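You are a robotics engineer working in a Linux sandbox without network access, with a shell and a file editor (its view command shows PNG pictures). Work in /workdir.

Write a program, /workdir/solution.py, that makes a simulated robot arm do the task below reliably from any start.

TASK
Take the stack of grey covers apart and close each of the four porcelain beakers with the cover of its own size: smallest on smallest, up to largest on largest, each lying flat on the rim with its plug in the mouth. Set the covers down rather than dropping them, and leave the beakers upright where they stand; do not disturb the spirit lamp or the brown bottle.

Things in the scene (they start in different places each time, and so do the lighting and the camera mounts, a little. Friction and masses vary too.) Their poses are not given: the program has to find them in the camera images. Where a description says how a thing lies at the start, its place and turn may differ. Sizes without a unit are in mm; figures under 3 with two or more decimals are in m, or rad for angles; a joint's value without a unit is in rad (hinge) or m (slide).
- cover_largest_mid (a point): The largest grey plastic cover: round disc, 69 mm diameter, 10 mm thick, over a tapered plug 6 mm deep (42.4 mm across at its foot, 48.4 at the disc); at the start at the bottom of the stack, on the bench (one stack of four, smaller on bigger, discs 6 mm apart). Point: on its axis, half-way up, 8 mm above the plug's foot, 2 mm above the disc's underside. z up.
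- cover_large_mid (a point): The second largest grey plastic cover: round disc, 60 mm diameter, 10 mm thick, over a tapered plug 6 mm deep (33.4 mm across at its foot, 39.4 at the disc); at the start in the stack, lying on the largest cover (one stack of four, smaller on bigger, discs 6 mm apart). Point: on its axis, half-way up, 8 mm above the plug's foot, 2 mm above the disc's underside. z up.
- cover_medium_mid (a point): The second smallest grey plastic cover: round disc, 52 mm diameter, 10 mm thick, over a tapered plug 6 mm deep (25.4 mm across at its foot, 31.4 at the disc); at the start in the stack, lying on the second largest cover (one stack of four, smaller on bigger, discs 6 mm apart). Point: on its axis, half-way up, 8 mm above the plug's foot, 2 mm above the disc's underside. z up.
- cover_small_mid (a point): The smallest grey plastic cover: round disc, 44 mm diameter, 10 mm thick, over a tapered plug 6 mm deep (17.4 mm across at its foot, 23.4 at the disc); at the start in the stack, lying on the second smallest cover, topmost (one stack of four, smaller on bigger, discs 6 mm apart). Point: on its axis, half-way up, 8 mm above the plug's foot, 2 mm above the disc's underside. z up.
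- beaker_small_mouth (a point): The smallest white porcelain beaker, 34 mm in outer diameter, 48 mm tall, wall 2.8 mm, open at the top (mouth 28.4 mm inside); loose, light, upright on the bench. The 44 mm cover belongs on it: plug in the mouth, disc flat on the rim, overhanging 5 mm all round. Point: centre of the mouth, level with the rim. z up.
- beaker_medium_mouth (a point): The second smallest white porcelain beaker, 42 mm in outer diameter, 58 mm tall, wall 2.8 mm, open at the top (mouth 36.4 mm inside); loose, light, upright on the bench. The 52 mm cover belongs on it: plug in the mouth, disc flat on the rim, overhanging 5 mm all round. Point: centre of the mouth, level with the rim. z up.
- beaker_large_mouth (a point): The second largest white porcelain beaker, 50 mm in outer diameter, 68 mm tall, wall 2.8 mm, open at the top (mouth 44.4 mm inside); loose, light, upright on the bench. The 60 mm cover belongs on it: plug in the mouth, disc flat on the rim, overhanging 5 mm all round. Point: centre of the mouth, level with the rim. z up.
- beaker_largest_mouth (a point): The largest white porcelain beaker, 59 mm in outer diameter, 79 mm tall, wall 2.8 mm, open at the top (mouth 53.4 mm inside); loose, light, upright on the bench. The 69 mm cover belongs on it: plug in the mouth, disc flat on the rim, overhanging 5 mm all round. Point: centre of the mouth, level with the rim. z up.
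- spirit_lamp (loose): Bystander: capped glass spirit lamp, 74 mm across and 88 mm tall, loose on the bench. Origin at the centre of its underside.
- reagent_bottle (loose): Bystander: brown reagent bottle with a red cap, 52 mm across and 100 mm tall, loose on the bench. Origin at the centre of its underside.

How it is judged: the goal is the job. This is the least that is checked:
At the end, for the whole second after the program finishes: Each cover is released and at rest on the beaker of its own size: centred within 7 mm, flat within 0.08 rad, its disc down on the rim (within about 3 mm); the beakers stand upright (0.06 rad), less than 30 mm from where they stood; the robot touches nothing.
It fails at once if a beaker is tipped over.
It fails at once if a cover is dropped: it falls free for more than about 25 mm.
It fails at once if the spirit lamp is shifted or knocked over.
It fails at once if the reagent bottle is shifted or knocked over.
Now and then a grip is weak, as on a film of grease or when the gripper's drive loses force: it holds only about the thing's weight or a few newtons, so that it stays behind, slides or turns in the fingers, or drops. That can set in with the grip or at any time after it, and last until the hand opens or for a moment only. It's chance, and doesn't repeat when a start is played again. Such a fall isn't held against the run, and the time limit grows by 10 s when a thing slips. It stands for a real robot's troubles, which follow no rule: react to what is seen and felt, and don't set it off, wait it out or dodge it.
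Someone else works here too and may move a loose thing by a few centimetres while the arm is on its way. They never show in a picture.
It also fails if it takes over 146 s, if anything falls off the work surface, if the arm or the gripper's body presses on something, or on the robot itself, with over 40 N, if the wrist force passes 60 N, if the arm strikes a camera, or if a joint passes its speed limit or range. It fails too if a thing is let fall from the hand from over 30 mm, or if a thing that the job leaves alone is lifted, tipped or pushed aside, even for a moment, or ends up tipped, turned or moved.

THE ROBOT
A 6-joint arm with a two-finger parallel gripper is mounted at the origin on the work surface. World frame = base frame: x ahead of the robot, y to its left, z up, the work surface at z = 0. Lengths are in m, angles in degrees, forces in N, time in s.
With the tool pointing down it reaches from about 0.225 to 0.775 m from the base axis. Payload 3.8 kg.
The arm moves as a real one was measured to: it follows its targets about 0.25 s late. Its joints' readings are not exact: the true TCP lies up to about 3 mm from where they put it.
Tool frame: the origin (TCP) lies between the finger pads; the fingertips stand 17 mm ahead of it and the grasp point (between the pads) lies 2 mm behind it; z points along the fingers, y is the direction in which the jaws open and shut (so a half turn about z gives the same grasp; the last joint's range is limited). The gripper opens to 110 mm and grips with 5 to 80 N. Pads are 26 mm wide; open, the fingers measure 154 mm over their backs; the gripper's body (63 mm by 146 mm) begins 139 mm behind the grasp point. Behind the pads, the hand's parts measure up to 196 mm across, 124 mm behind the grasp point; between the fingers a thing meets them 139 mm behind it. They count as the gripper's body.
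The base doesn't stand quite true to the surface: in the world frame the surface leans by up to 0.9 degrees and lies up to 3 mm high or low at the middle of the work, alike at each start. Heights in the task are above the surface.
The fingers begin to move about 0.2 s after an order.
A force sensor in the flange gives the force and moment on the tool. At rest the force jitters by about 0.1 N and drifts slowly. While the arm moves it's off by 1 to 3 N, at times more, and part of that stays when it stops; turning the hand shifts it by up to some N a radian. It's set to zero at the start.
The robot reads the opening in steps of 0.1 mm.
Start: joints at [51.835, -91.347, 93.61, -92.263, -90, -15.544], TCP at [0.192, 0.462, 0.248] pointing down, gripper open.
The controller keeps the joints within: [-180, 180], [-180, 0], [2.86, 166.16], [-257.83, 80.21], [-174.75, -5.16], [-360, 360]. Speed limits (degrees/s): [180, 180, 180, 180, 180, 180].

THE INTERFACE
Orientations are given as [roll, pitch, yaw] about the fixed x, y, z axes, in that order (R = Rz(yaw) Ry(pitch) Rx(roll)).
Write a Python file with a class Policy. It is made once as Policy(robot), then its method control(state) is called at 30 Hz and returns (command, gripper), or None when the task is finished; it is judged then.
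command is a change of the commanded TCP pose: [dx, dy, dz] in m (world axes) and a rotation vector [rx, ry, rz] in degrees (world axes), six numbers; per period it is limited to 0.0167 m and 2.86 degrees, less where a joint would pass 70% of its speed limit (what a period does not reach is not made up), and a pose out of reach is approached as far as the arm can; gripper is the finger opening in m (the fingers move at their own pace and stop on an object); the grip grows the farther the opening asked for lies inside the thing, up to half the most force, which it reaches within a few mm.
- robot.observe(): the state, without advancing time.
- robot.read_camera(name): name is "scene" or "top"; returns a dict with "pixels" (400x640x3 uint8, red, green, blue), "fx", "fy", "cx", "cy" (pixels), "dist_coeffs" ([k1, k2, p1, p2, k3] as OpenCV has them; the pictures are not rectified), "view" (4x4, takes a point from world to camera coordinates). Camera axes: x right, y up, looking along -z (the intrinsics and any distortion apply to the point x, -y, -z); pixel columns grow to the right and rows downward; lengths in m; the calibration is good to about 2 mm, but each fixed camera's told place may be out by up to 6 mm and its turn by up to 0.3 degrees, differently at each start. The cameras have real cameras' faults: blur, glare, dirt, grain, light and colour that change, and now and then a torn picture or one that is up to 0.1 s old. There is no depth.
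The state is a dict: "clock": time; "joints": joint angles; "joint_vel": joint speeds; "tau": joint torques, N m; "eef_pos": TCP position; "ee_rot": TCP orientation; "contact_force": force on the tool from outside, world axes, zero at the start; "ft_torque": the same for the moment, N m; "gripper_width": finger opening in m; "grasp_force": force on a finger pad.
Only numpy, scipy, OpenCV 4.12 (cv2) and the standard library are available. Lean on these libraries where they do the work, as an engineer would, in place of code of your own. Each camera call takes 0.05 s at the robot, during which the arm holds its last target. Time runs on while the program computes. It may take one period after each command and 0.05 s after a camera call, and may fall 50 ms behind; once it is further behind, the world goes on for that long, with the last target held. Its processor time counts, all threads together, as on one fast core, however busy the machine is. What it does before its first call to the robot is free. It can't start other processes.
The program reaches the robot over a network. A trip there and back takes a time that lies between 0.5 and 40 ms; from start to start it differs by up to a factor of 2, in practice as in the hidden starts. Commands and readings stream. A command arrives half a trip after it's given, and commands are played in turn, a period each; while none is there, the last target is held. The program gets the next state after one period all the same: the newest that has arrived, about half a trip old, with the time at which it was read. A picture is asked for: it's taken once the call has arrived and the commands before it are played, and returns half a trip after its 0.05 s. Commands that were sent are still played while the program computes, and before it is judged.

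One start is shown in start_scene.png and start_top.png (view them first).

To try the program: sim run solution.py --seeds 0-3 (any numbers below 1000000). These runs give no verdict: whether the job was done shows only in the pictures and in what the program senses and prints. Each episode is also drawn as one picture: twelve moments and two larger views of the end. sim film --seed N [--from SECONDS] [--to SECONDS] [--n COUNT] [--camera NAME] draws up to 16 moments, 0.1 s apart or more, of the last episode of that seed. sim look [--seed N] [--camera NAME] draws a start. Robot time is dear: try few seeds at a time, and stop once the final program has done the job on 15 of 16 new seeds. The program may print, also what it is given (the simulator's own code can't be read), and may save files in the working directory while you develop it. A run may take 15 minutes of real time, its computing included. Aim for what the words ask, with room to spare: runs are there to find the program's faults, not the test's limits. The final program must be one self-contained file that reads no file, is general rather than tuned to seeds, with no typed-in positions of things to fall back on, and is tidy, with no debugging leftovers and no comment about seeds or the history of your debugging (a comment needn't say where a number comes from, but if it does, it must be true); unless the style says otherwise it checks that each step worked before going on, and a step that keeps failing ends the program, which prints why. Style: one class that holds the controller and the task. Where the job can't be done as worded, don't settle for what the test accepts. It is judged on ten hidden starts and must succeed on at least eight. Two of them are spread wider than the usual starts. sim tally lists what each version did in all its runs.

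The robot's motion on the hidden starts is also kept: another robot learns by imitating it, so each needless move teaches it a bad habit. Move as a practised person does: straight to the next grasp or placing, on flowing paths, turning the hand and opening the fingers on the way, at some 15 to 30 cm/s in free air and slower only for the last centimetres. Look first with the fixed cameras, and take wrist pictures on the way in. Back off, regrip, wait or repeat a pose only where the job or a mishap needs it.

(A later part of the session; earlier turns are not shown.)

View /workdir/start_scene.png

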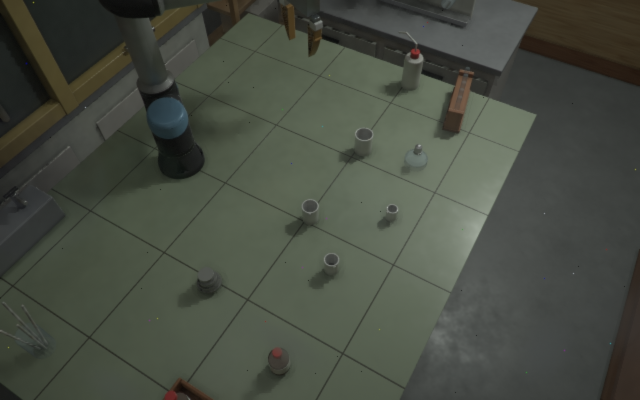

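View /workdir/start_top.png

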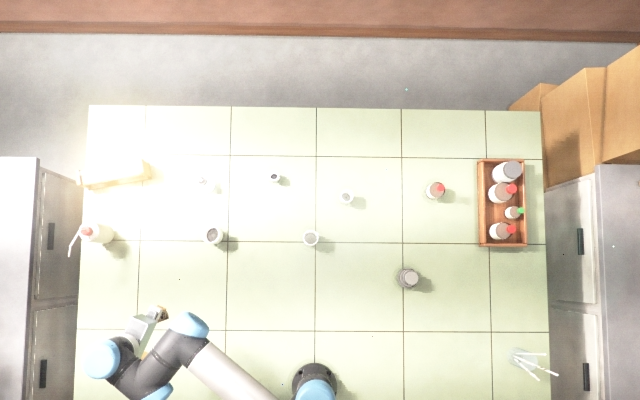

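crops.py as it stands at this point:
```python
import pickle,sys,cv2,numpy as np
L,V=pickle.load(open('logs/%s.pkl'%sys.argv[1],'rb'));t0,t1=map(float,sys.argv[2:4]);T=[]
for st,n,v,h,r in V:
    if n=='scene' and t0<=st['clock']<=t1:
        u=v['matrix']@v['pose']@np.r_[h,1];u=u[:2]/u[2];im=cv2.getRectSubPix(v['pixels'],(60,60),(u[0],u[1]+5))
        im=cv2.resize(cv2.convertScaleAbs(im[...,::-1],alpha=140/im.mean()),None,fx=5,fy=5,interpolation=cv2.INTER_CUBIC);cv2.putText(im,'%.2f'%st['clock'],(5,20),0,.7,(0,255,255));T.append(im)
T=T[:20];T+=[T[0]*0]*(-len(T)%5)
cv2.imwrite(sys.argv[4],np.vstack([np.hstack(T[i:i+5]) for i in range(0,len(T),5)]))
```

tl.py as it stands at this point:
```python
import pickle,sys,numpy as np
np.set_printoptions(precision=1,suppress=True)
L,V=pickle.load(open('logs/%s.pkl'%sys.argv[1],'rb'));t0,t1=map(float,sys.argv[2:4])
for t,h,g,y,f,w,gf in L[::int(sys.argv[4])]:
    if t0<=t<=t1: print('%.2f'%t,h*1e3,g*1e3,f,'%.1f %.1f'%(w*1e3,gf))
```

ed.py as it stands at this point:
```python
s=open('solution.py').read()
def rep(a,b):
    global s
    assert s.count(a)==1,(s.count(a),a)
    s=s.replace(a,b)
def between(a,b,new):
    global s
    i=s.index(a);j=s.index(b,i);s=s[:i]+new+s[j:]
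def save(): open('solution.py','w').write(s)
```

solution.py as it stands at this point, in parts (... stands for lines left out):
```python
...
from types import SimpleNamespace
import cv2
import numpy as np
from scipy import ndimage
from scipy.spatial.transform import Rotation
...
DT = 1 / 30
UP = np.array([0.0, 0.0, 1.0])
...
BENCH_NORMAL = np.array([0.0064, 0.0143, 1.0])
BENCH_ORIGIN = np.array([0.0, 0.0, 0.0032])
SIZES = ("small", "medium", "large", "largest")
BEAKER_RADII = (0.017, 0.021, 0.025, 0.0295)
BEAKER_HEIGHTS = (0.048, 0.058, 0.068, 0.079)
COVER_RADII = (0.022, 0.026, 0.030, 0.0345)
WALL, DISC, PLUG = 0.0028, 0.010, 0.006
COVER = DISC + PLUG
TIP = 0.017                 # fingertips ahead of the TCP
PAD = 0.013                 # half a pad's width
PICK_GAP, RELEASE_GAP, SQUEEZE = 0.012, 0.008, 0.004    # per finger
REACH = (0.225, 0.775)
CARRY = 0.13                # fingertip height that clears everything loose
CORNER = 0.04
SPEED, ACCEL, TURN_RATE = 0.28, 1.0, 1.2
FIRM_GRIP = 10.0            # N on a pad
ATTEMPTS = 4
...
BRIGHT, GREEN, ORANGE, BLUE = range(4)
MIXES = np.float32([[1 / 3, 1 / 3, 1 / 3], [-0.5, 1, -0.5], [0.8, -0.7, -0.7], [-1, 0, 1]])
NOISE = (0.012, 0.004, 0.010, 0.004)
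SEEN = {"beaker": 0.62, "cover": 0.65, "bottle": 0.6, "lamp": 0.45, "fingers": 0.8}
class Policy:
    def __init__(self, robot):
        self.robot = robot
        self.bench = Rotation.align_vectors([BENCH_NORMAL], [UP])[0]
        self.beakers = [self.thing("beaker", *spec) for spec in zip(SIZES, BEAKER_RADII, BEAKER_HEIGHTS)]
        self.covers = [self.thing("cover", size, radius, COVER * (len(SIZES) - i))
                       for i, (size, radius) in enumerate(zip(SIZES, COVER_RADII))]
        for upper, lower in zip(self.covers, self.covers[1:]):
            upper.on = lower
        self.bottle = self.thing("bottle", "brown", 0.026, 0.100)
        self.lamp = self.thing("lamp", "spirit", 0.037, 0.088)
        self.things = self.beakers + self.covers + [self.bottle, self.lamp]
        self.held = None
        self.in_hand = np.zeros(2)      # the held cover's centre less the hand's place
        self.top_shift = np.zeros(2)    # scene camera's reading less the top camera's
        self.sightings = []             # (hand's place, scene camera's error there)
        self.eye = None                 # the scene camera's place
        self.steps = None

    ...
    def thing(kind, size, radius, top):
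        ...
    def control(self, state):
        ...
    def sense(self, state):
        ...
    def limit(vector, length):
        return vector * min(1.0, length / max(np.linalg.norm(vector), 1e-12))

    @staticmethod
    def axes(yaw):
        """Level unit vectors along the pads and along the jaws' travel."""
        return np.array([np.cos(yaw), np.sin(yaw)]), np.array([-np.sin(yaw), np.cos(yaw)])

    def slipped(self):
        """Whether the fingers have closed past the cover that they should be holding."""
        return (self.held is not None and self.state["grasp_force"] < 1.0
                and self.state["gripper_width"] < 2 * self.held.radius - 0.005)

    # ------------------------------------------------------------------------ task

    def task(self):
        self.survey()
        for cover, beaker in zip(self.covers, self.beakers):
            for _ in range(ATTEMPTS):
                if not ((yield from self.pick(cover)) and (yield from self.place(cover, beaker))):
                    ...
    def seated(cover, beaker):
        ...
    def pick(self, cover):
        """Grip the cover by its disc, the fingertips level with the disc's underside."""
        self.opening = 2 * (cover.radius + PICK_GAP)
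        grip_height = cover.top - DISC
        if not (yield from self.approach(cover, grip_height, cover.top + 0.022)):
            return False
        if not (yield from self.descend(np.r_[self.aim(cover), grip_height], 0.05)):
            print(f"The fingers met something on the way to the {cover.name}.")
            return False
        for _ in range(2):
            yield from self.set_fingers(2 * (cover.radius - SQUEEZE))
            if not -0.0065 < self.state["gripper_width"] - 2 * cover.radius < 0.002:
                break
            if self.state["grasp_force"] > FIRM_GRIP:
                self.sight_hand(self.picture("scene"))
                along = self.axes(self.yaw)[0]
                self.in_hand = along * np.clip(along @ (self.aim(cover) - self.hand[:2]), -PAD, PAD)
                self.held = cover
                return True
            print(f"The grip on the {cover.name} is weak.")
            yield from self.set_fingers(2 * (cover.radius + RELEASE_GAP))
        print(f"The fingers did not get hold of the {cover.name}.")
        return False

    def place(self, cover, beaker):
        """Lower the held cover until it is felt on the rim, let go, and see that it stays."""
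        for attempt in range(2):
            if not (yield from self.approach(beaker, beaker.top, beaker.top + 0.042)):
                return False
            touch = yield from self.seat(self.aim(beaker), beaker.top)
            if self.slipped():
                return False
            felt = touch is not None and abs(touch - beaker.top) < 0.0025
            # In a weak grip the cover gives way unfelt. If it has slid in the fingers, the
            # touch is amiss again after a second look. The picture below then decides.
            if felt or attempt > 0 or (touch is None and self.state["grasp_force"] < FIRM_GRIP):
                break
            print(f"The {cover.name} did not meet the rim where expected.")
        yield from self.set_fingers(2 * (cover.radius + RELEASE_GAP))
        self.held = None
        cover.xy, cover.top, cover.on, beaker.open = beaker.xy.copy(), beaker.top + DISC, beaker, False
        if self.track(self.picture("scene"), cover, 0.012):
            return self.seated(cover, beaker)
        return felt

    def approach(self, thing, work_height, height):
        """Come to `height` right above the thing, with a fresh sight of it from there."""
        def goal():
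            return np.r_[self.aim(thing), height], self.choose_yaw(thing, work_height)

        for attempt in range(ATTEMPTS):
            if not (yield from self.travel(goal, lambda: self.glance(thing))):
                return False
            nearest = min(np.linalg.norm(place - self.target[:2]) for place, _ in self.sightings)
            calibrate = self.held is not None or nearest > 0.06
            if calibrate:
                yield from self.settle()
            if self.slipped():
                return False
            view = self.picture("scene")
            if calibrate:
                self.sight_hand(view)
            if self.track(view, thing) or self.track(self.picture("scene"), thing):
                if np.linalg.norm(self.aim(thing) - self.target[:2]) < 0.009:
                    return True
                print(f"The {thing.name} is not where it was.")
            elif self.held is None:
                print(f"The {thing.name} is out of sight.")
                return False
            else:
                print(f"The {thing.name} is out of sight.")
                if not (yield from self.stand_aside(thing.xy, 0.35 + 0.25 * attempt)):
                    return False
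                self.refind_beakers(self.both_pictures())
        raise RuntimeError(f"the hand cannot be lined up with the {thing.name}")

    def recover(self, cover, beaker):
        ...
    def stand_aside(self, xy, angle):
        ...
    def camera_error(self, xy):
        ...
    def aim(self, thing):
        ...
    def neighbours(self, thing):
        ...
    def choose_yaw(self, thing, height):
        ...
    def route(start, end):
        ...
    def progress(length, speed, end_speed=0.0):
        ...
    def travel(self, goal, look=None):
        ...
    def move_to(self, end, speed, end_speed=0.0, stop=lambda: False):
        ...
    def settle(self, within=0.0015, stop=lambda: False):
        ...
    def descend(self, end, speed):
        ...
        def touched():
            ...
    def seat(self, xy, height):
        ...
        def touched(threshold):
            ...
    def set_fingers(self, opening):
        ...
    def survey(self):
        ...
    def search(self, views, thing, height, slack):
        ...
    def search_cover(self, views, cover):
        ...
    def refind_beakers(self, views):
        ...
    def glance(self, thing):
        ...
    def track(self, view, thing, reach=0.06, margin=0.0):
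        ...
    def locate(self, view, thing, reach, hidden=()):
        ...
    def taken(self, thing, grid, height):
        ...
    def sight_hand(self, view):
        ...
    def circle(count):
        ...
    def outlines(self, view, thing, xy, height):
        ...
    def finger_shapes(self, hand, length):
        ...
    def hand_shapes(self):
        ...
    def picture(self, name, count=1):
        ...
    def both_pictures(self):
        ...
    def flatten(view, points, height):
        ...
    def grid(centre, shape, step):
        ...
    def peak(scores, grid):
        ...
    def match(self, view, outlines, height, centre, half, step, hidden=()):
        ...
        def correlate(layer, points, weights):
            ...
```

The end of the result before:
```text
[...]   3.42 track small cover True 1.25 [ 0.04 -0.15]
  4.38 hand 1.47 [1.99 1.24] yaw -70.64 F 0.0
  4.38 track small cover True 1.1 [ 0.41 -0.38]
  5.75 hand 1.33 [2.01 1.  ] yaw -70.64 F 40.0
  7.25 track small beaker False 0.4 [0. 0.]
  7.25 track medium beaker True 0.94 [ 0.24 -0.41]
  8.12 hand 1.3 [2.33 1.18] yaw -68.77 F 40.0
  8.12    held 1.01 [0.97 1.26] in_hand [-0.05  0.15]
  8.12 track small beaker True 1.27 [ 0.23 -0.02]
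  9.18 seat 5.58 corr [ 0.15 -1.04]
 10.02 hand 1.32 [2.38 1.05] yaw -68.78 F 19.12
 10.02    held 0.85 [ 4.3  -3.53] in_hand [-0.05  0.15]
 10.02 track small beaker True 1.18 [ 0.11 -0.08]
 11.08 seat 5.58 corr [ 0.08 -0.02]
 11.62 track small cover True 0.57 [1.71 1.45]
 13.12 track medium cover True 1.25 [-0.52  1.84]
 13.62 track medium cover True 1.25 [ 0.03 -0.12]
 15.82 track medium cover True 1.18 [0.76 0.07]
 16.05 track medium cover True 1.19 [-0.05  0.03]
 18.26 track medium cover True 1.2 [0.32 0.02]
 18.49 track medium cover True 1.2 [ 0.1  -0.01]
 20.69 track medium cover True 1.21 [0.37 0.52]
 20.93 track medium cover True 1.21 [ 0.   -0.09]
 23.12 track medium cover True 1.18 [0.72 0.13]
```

```bash
cd /workdir; python3 crops.py 719_-49 5 21 pics/z2.png; python3 tl.py 719_-49 7.9 9.6 2; echo; python3 tl.py 719_-49 13.5 15.5 2
```

View /workdir/pics/z2.png

View /workdir/pics/film_37_1.png

```text
7.95 [572.8 257.4  92.5] [572.2 258.5  90. ] [3.1 3.5 0. ] 40.1 40.0
8.02 [572.5 257.8  91.5] [572.2 258.5  90. ] [3.1 3.8 0.5] 40.1 40.0
8.15 [572.3 258.3  90.5] [572.2 258.2  86.7] [2.8 4.2 0.7] 40.1 40.0
8.22 [572.3 258.4  90.3] [572.3 257.6  79.3] [2.8 4.5 0.1] 40.1 40.0
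8.28 [572.3 258.4  89.6] [572.3 257.5  71.3] [2.2 4.1 1. ] 41.1 6.7
8.35 [572.4 258.3  87.6] [572.3 257.5  63.9] [2.  3.7 0.8] 42.4 2.6
8.42 [572.5 258.1  83.7] [572.3 257.5  60. ] [2.4 4.5 0.7] 39.5 9.1
8.48 [572.5 257.9  78.3] [572.3 257.5  58.9] [3.  4.3 0.2] 37.2 17.1
8.55 [572.4 257.7  72.7] [572.3 257.5  57.9] [2.2 4.5 0.1] 36.6 18.7
8.62 [572.3 257.6  67.9] [572.3 257.5  56.8] [ 2.1  4.7 -0.9] 36.5 19.1
8.68 [572.3 257.6  64.3] [572.3 257.5  55.7] [ 2.4  4.  -0.6] 36.4 19.1
8.75 [572.4 257.5  61.7] [572.3 257.5  54.7] [ 2.7  4.5 -0.2] 36.4 19.2
8.82 [572.3 257.5  59.7] [572.3 257.5  53.6] [2.1 3.8 0.3] 36.4 19.2
8.88 [572.3 257.5  58. ] [572.3 257.5  52.5] [2.1 4.  0.3] 36.4 19.2
8.95 [572.3 257.5  56.6] [572.3 257.5  51.5] [ 2.1  4.3 -0.4] 36.4 19.2
9.02 [572.3 257.5  55.3] [572.3 257.5  50.4] [ 2.5  3.8 -0.6] 36.4 19.2
9.08 [572.3 257.5  54.1] [572.3 257.5  49.3] [ 3.   3.7 -0.2] 36.4 19.2
9.15 [572.5 257.5  53.2] [572.3 257.5  56.6] [1.  3.2 9. ] 36.5 20.9
9.22 [572.7 257.6  52.9] [572.3 257.5  57.2] [-0.3  3.2 13.3] 36.5 22.4
9.28 [572.6 257.6  53.3] [572.3 257.5  65. ] [1.6 4.3 4. ] 36.5 20.9
9.35 [572.4 257.5  54. ] [572.3 257.5  76. ] [ 2.2  4.2 -0.5] 36.5 19.3
9.42 [572.2 257.5  56.1] [572.3 257.5  84.5] [ 2.3  4.3 -1.6] 36.4 19.1
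9.48 [572.2 257.5  60.6] [572.3 257.5  89.4] [ 2.8  4.  -1.3] 36.4 19.1
9.55 [572.3 257.5  67.1] [572.3 257.5  90. ] [ 2.9  4.8 -0.4] 36.4 19.1

13.55 [715.8 -44.4  90.9] [717.8 -49.2  68.9] [ 1.9  3.4 -1. ] 76.0 0.0
13.68 [716.6 -46.4  83.3] [717.8 -49.2  65.6] [ 2.7  3.8 -0.9] 76.0 0.0
13.75 [717.1 -47.5  78.1] [717.8 -49.2  62.2] [ 3.   4.1 -0.2] 76.0 0.0
13.82 [717.4 -48.2  74. ] [717.8 -49.2  58.9] [ 3.4  3.7 -0.5] 76.0 0.0
13.88 [717.6 -48.6  70.4] [717.8 -49.2  55.6] [ 2.5  3.8 -0.1] 76.0 0.0
13.95 [717.7 -48.9  66.9] [717.8 -49.2  52.2] [2.  4.1 0.1] 76.0 0.0
14.02 [717.8 -49.   63.5] [717.8 -49.2  48.9] [ 2.8  3.8 -0. ] 76.0 0.0
14.08 [717.8 -49.1  60.1] [717.8 -49.2  45.6] [2.8 4.2 0.8] 76.0 0.0
14.15 [717.8 -49.1  56.8] [717.8 -49.2  42.2] [3.  3.9 0.4] 76.0 0.0
14.22 [717.8 -49.2  53.4] [717.8 -49.2  38.9] [3.1 4.1 0. ] 76.0 0.0
14.28 [717.8 -49.2  50.1] [717.8 -49.2  38. ] [1.4 4.1 0.3] 76.0 0.0
14.35 [717.9 -49.2  46.8] [717.8 -49.2  38. ] [2.3 3.7 0.5] 76.0 0.0
14.42 [717.8 -49.2  43.8] [717.8 -49.2  38. ] [ 2.   4.  -0.7] 76.0 0.0
14.48 [717.8 -49.2  41.6] [717.8 -49.2  38. ] [ 1.7  4.3 -0.7] 76.0 0.0
14.55 [717.8 -49.2  40.2] [717.8 -49.2  38. ] [ 2.3  4.4 -0.3] 76.0 0.0
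14.62 [717.8 -49.2  39.3] [717.8 -49.2  38. ] [ 2.5  4.5 -0.3] 76.0 0.0
14.68 [717.8 -49.2  38.8] [717.8 -49.2  38. ] [2.5 4.5 0.2] 76.0 0.0
14.75 [717.8 -49.2  38.5] [717.8 -49.2  38. ] [2.8 4.  0.2] 66.9 0.0
14.82 [717.8 -49.2  38.3] [717.8 -49.2  38. ] [3.4 4.5 0.7] 50.2 3.8
14.88 [717.8 -49.2  38.2] [717.8 -49.2  38. ] [2.4 4.5 1.4] 46.0 35.0
14.95 [717.8 -49.2  38.2] [717.8 -49.2  39.1] [2.1 4.4 1.8] 45.2 40.0
15.02 [717.8 -49.2  38.2] [717.8 -49.2  44.7] [2.1 3.9 2. ] 45.2 40.0
15.08 [717.8 -49.2  38.3] [717.8 -49.2  54.7] [ 2.5  3.9 -0.2] 45.2 40.0
15.15 [717.7 -49.1  39.3] [717.8 -49.2  65.9] [ 2.   3.5 -1.1] 45.2 40.0
15.22 [717.6 -49.1  42.4] [717.8 -49.2  73.7] [ 2.2  4.1 -2. ] 54.4 0.0
15.28 [717.7 -49.1  48.1] [717.8 -49.2  77.9] [ 1.9  4.5 -1.2] 70.2 0.0
15.35 [717.9 -49.2  55.3] [717.8 -49.2  78. ] [3.2 3.5 0.2] 74.6 0.0
15.42 [718.  -49.2  62.5] [717.8 -49.2  78. ] [3.  3.6 1.1] 75.6 0.0
15.48 [718.1 -49.3  68.1] [717.8 -49.2  78. ] [2.3 3.5 0.7] 75.9 0.0
```

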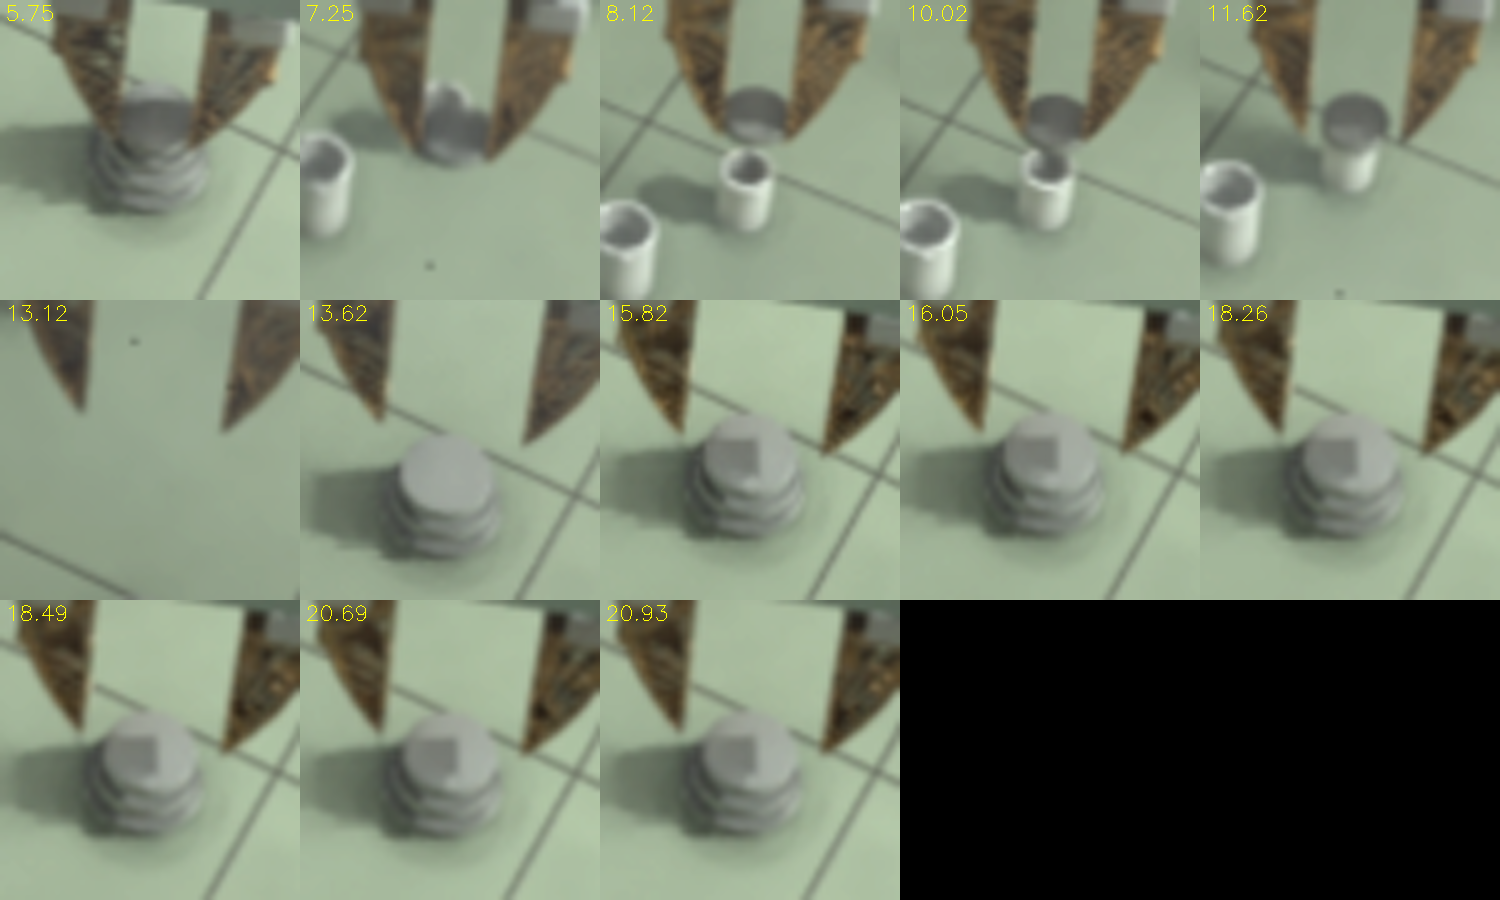

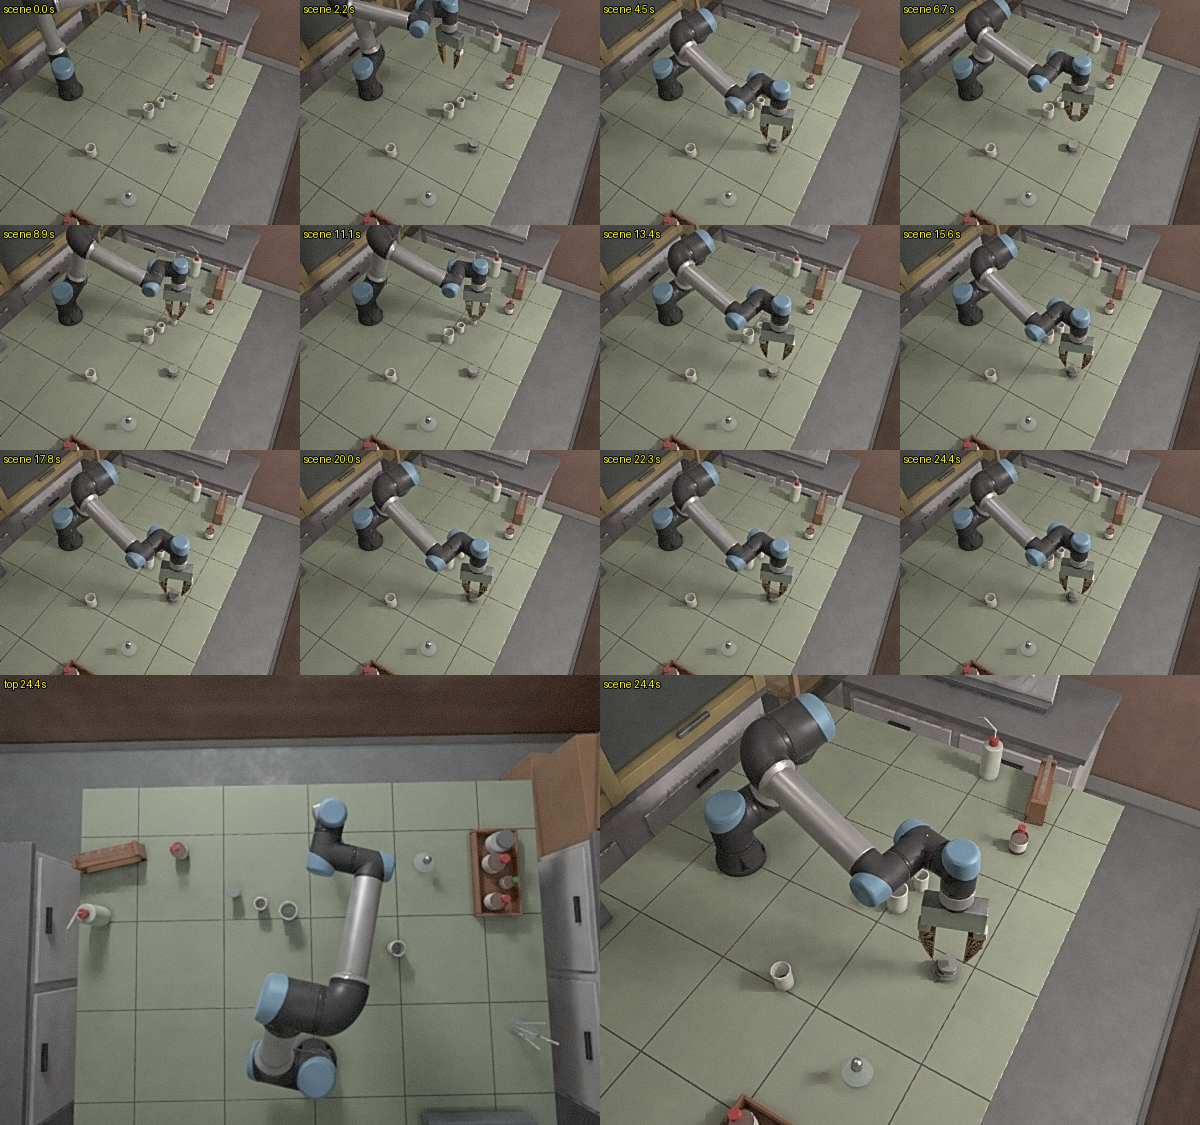

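```bash
cd /workdir; python3 - <<'E'
from ed import *
rep('''            if not -0.0065 < self.state["gripper_width"] - 2 * cover.radius < 0.002:
                break
''','''            self.grip_width = self.state["gripper_width"]
            if self.grip_width > 2 * cover.radius + 0.002 or self.fingers_empty(cover):
                break
''')
between('    def slipped','    # ------------------------------------------------------------------------ task','''    def fingers_empty(self, cover):
        return self.state["grasp_force"] < 1.0 and self.state["gripper_width"] < 2 * cover.radius - 0.005

    def slipped(self):
        return self.held is not None and self.fingers_empty(self.held)

''')
rep('''        self.held = None
        self.in_hand''','''        self.held = None
        self.grip_width = None          # the fingers' opening as they took hold of it
        self.in_hand''')
rep('''        for attempt in range(2):
            if not (yield from self.approach(beaker''','''        for attempt in range(ATTEMPTS):
            if not (yield from self.approach(beaker''')
between('            # In a weak grip','        yield from self.set_fingers(2 * (cover.radius + RELEASE_GAP))\n        self.held = None','''            # A loose cover gives way unfelt, and one that has slid down touches early. Either is
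            # let go if the fingers tell of it or a second try ends alike; the picture then decides.
            loose = abs(self.state["gripper_width"] - self.grip_width) > 0.001
            if felt or ((loose or attempt > 0) and (touch is None or touch < beaker.top + COVER)):
                break
            print(f"The {cover.name} did not meet the rim where expected.")
        else:
            raise RuntimeError(f"something keeps the {cover.name} off the rim")
''')
save()
E
cat > drop.txt <<'E'

Base2 = Policy
class Policy(Base2):
    n=0; done=set(); hold=0
    def control(s, st):
        c=super().control(st)
        if c is None: return c
        if s.held is not None and s.held.name not in s.done:
            b=s.beakers[s.covers.index(s.held)] if False else [b for b,cv in zip(s.beakers,s.covers) if cv is s.held][0]
            tot=np.linalg.norm(b.xy-s.held.xy); u=np.linalg.norm(s.hand[:2]-s.aim(s.held))/tot
            if u>{'small cover':.5,'medium cover':.12,'large cover':.9,'largest cover':.7}[s.held.name]:
                s.done.add(s.held.name); s.hold=5; s.w=2*s.held.radius+.0015; s.ev('FORCED DROP',s.hand*1e3)
        if s.hold>0:
            s.hold-=1; return c[0],s.w
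        return c
E
rm logs/*; cat solution.py wrap.txt drop.txt > dev2.py; sim run dev2.py --seeds 5; grep -v -e hand -e held logs/*.txt
```

```text
seed 5: ran (50.8 s, 1.64 s of it while the program computed)
  peaks (forces smoothed over 0.04 s; joint_speed as a share of its limit): {'wrist_N': 12.15, 'joint_speed': 0.34}
  printed:
    The small cover slipped from the fingers.
    The medium cover slipped from the fingers.
    The large beaker is out of sight.
    The large cover slipped from the fingers.
    The largest cover slipped from the fingers.
    All four beakers are closed.
    log 621_129
seed 5 drawn, picture: /workdir/pics/film_38_5.png
1 run
  0.25 survey [-0.6  -4.24] [ 384.77 -278.96] [502.93 -84.23] [517.36 372.83] [680.35 -96.27] [621.31 129.09] [621.31 129.09] [621.31 129.09] [621.31 129.09] [675.92 411.22] [ 686.39 -383.26]
  2.73 track small cover True 1.02 [-0.16 -0.18]
  3.66 track small cover True 0.82 [ 0.04 -0.23]
  6.49 FORCED DROP [502.6  -80.13 130.33]
  6.99 track small beaker True 1.1 [-0.03  0.06]
  9.25 track small beaker True 1.42 [ 0.13 -0.11]
  9.25 track medium beaker True 1.4 [0.08 0.27]
  9.25 track large beaker True 1.23 [-0.08  0.03]
  9.25 track largest beaker True 1.48 [-0.06  0.11]
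  9.25 search True [ 0.4446273  -0.18404041] 16.0 None
 10.38 track small cover True 1.28 [0.17 0.07]
 10.38 track small beaker True 1.4 [0.04 0.13]
 10.38 track medium beaker True 1.28 [-0.04 -0.12]
 11.52 track small cover True 0.99 [ 0.3  -0.59]
 13.75 track small beaker True 0.85 [ 0.12 -0.53]
 14.58 track small beaker True 1.31 [0.32 0.47]
 16.05 seat 0.17 corr [ 0.78 -0.22]
 16.55 track small cover False 0.44 [0. 0.]
 18.55 track medium cover True 0.98 [1.68 1.93]
 19.05 track medium cover True 1.0 [-0.17 -0.58]
 21.15 FORCED DROP [611.02 105.78 118.13]
 21.62 track medium beaker True 1.03 [0.02 0.04]
 23.94 track medium beaker True 1.4 [0.04 0.16]
 23.94 track large beaker True 1.24 [ 0.12 -0.09]
 23.94 track largest beaker True 1.49 [-0.07 -0.02]
 23.94 search True [0.57144087 0.01111432] 16.0 None
 25.36 track medium cover True 1.17 [ 0.05 -0.01]
 25.36 track medium beaker True 1.42 [-0.06 -0.2 ]
 25.36 track largest beaker True 1.49 [0.18 0.  ]
 26.46 track medium cover True 1.03 [ 0.1  -0.03]
 28.69 track medium beaker False 0.56 [0. 0.]
 29.52 track medium beaker True 1.4 [ 0.48 -0.27]
 30.99 seat 0.17 corr [ 0.32 -1.04]
 31.49 track medium cover False 0.47 [0. 0.]
 32.62 track large cover True 1.11 [-0.84 -1.85]
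 33.19 track large cover True 1.04 [0.52 0.21]
 35.92 track large beaker True 0.7 [-0.7   1.96]
 36.23 FORCED DROP [528.7  356.17 124.84]
 36.69 track large beaker False 0.42 [0. 0.]
 36.75 track large beaker False 0.51 [0. 0.]
 39.17 track large beaker False 0.41 [0. 0.]
 39.17 track large beaker False 0.5 [0. 0.]
 39.17 track largest beaker True 1.47 [-0.23  0.02]
 39.17 search True [0.51707574 0.37488705] 78.0 large beaker
 41.67 track largest cover True 1.19 [0.96 1.46]
 42.33 track largest cover True 1.17 [0.17 0.14]
 45.00 track largest beaker True 1.36 [0.27 0.05]
 45.07 FORCED DROP [667.16 -27.32 129.8 ]
 48.19 track largest beaker False 0.42 [0. 0.]
 48.19 track largest beaker False 0.45 [0. 0.]
 48.19 search True [ 0.67943232 -0.09598865] 89.0 largest beaker
```

View /workdir/pics/film_38_5.png

```bash
cd /workdir; python3 crops.py 621_129 10 38 pics/z2.png
```

View /workdir/pics/z2.png

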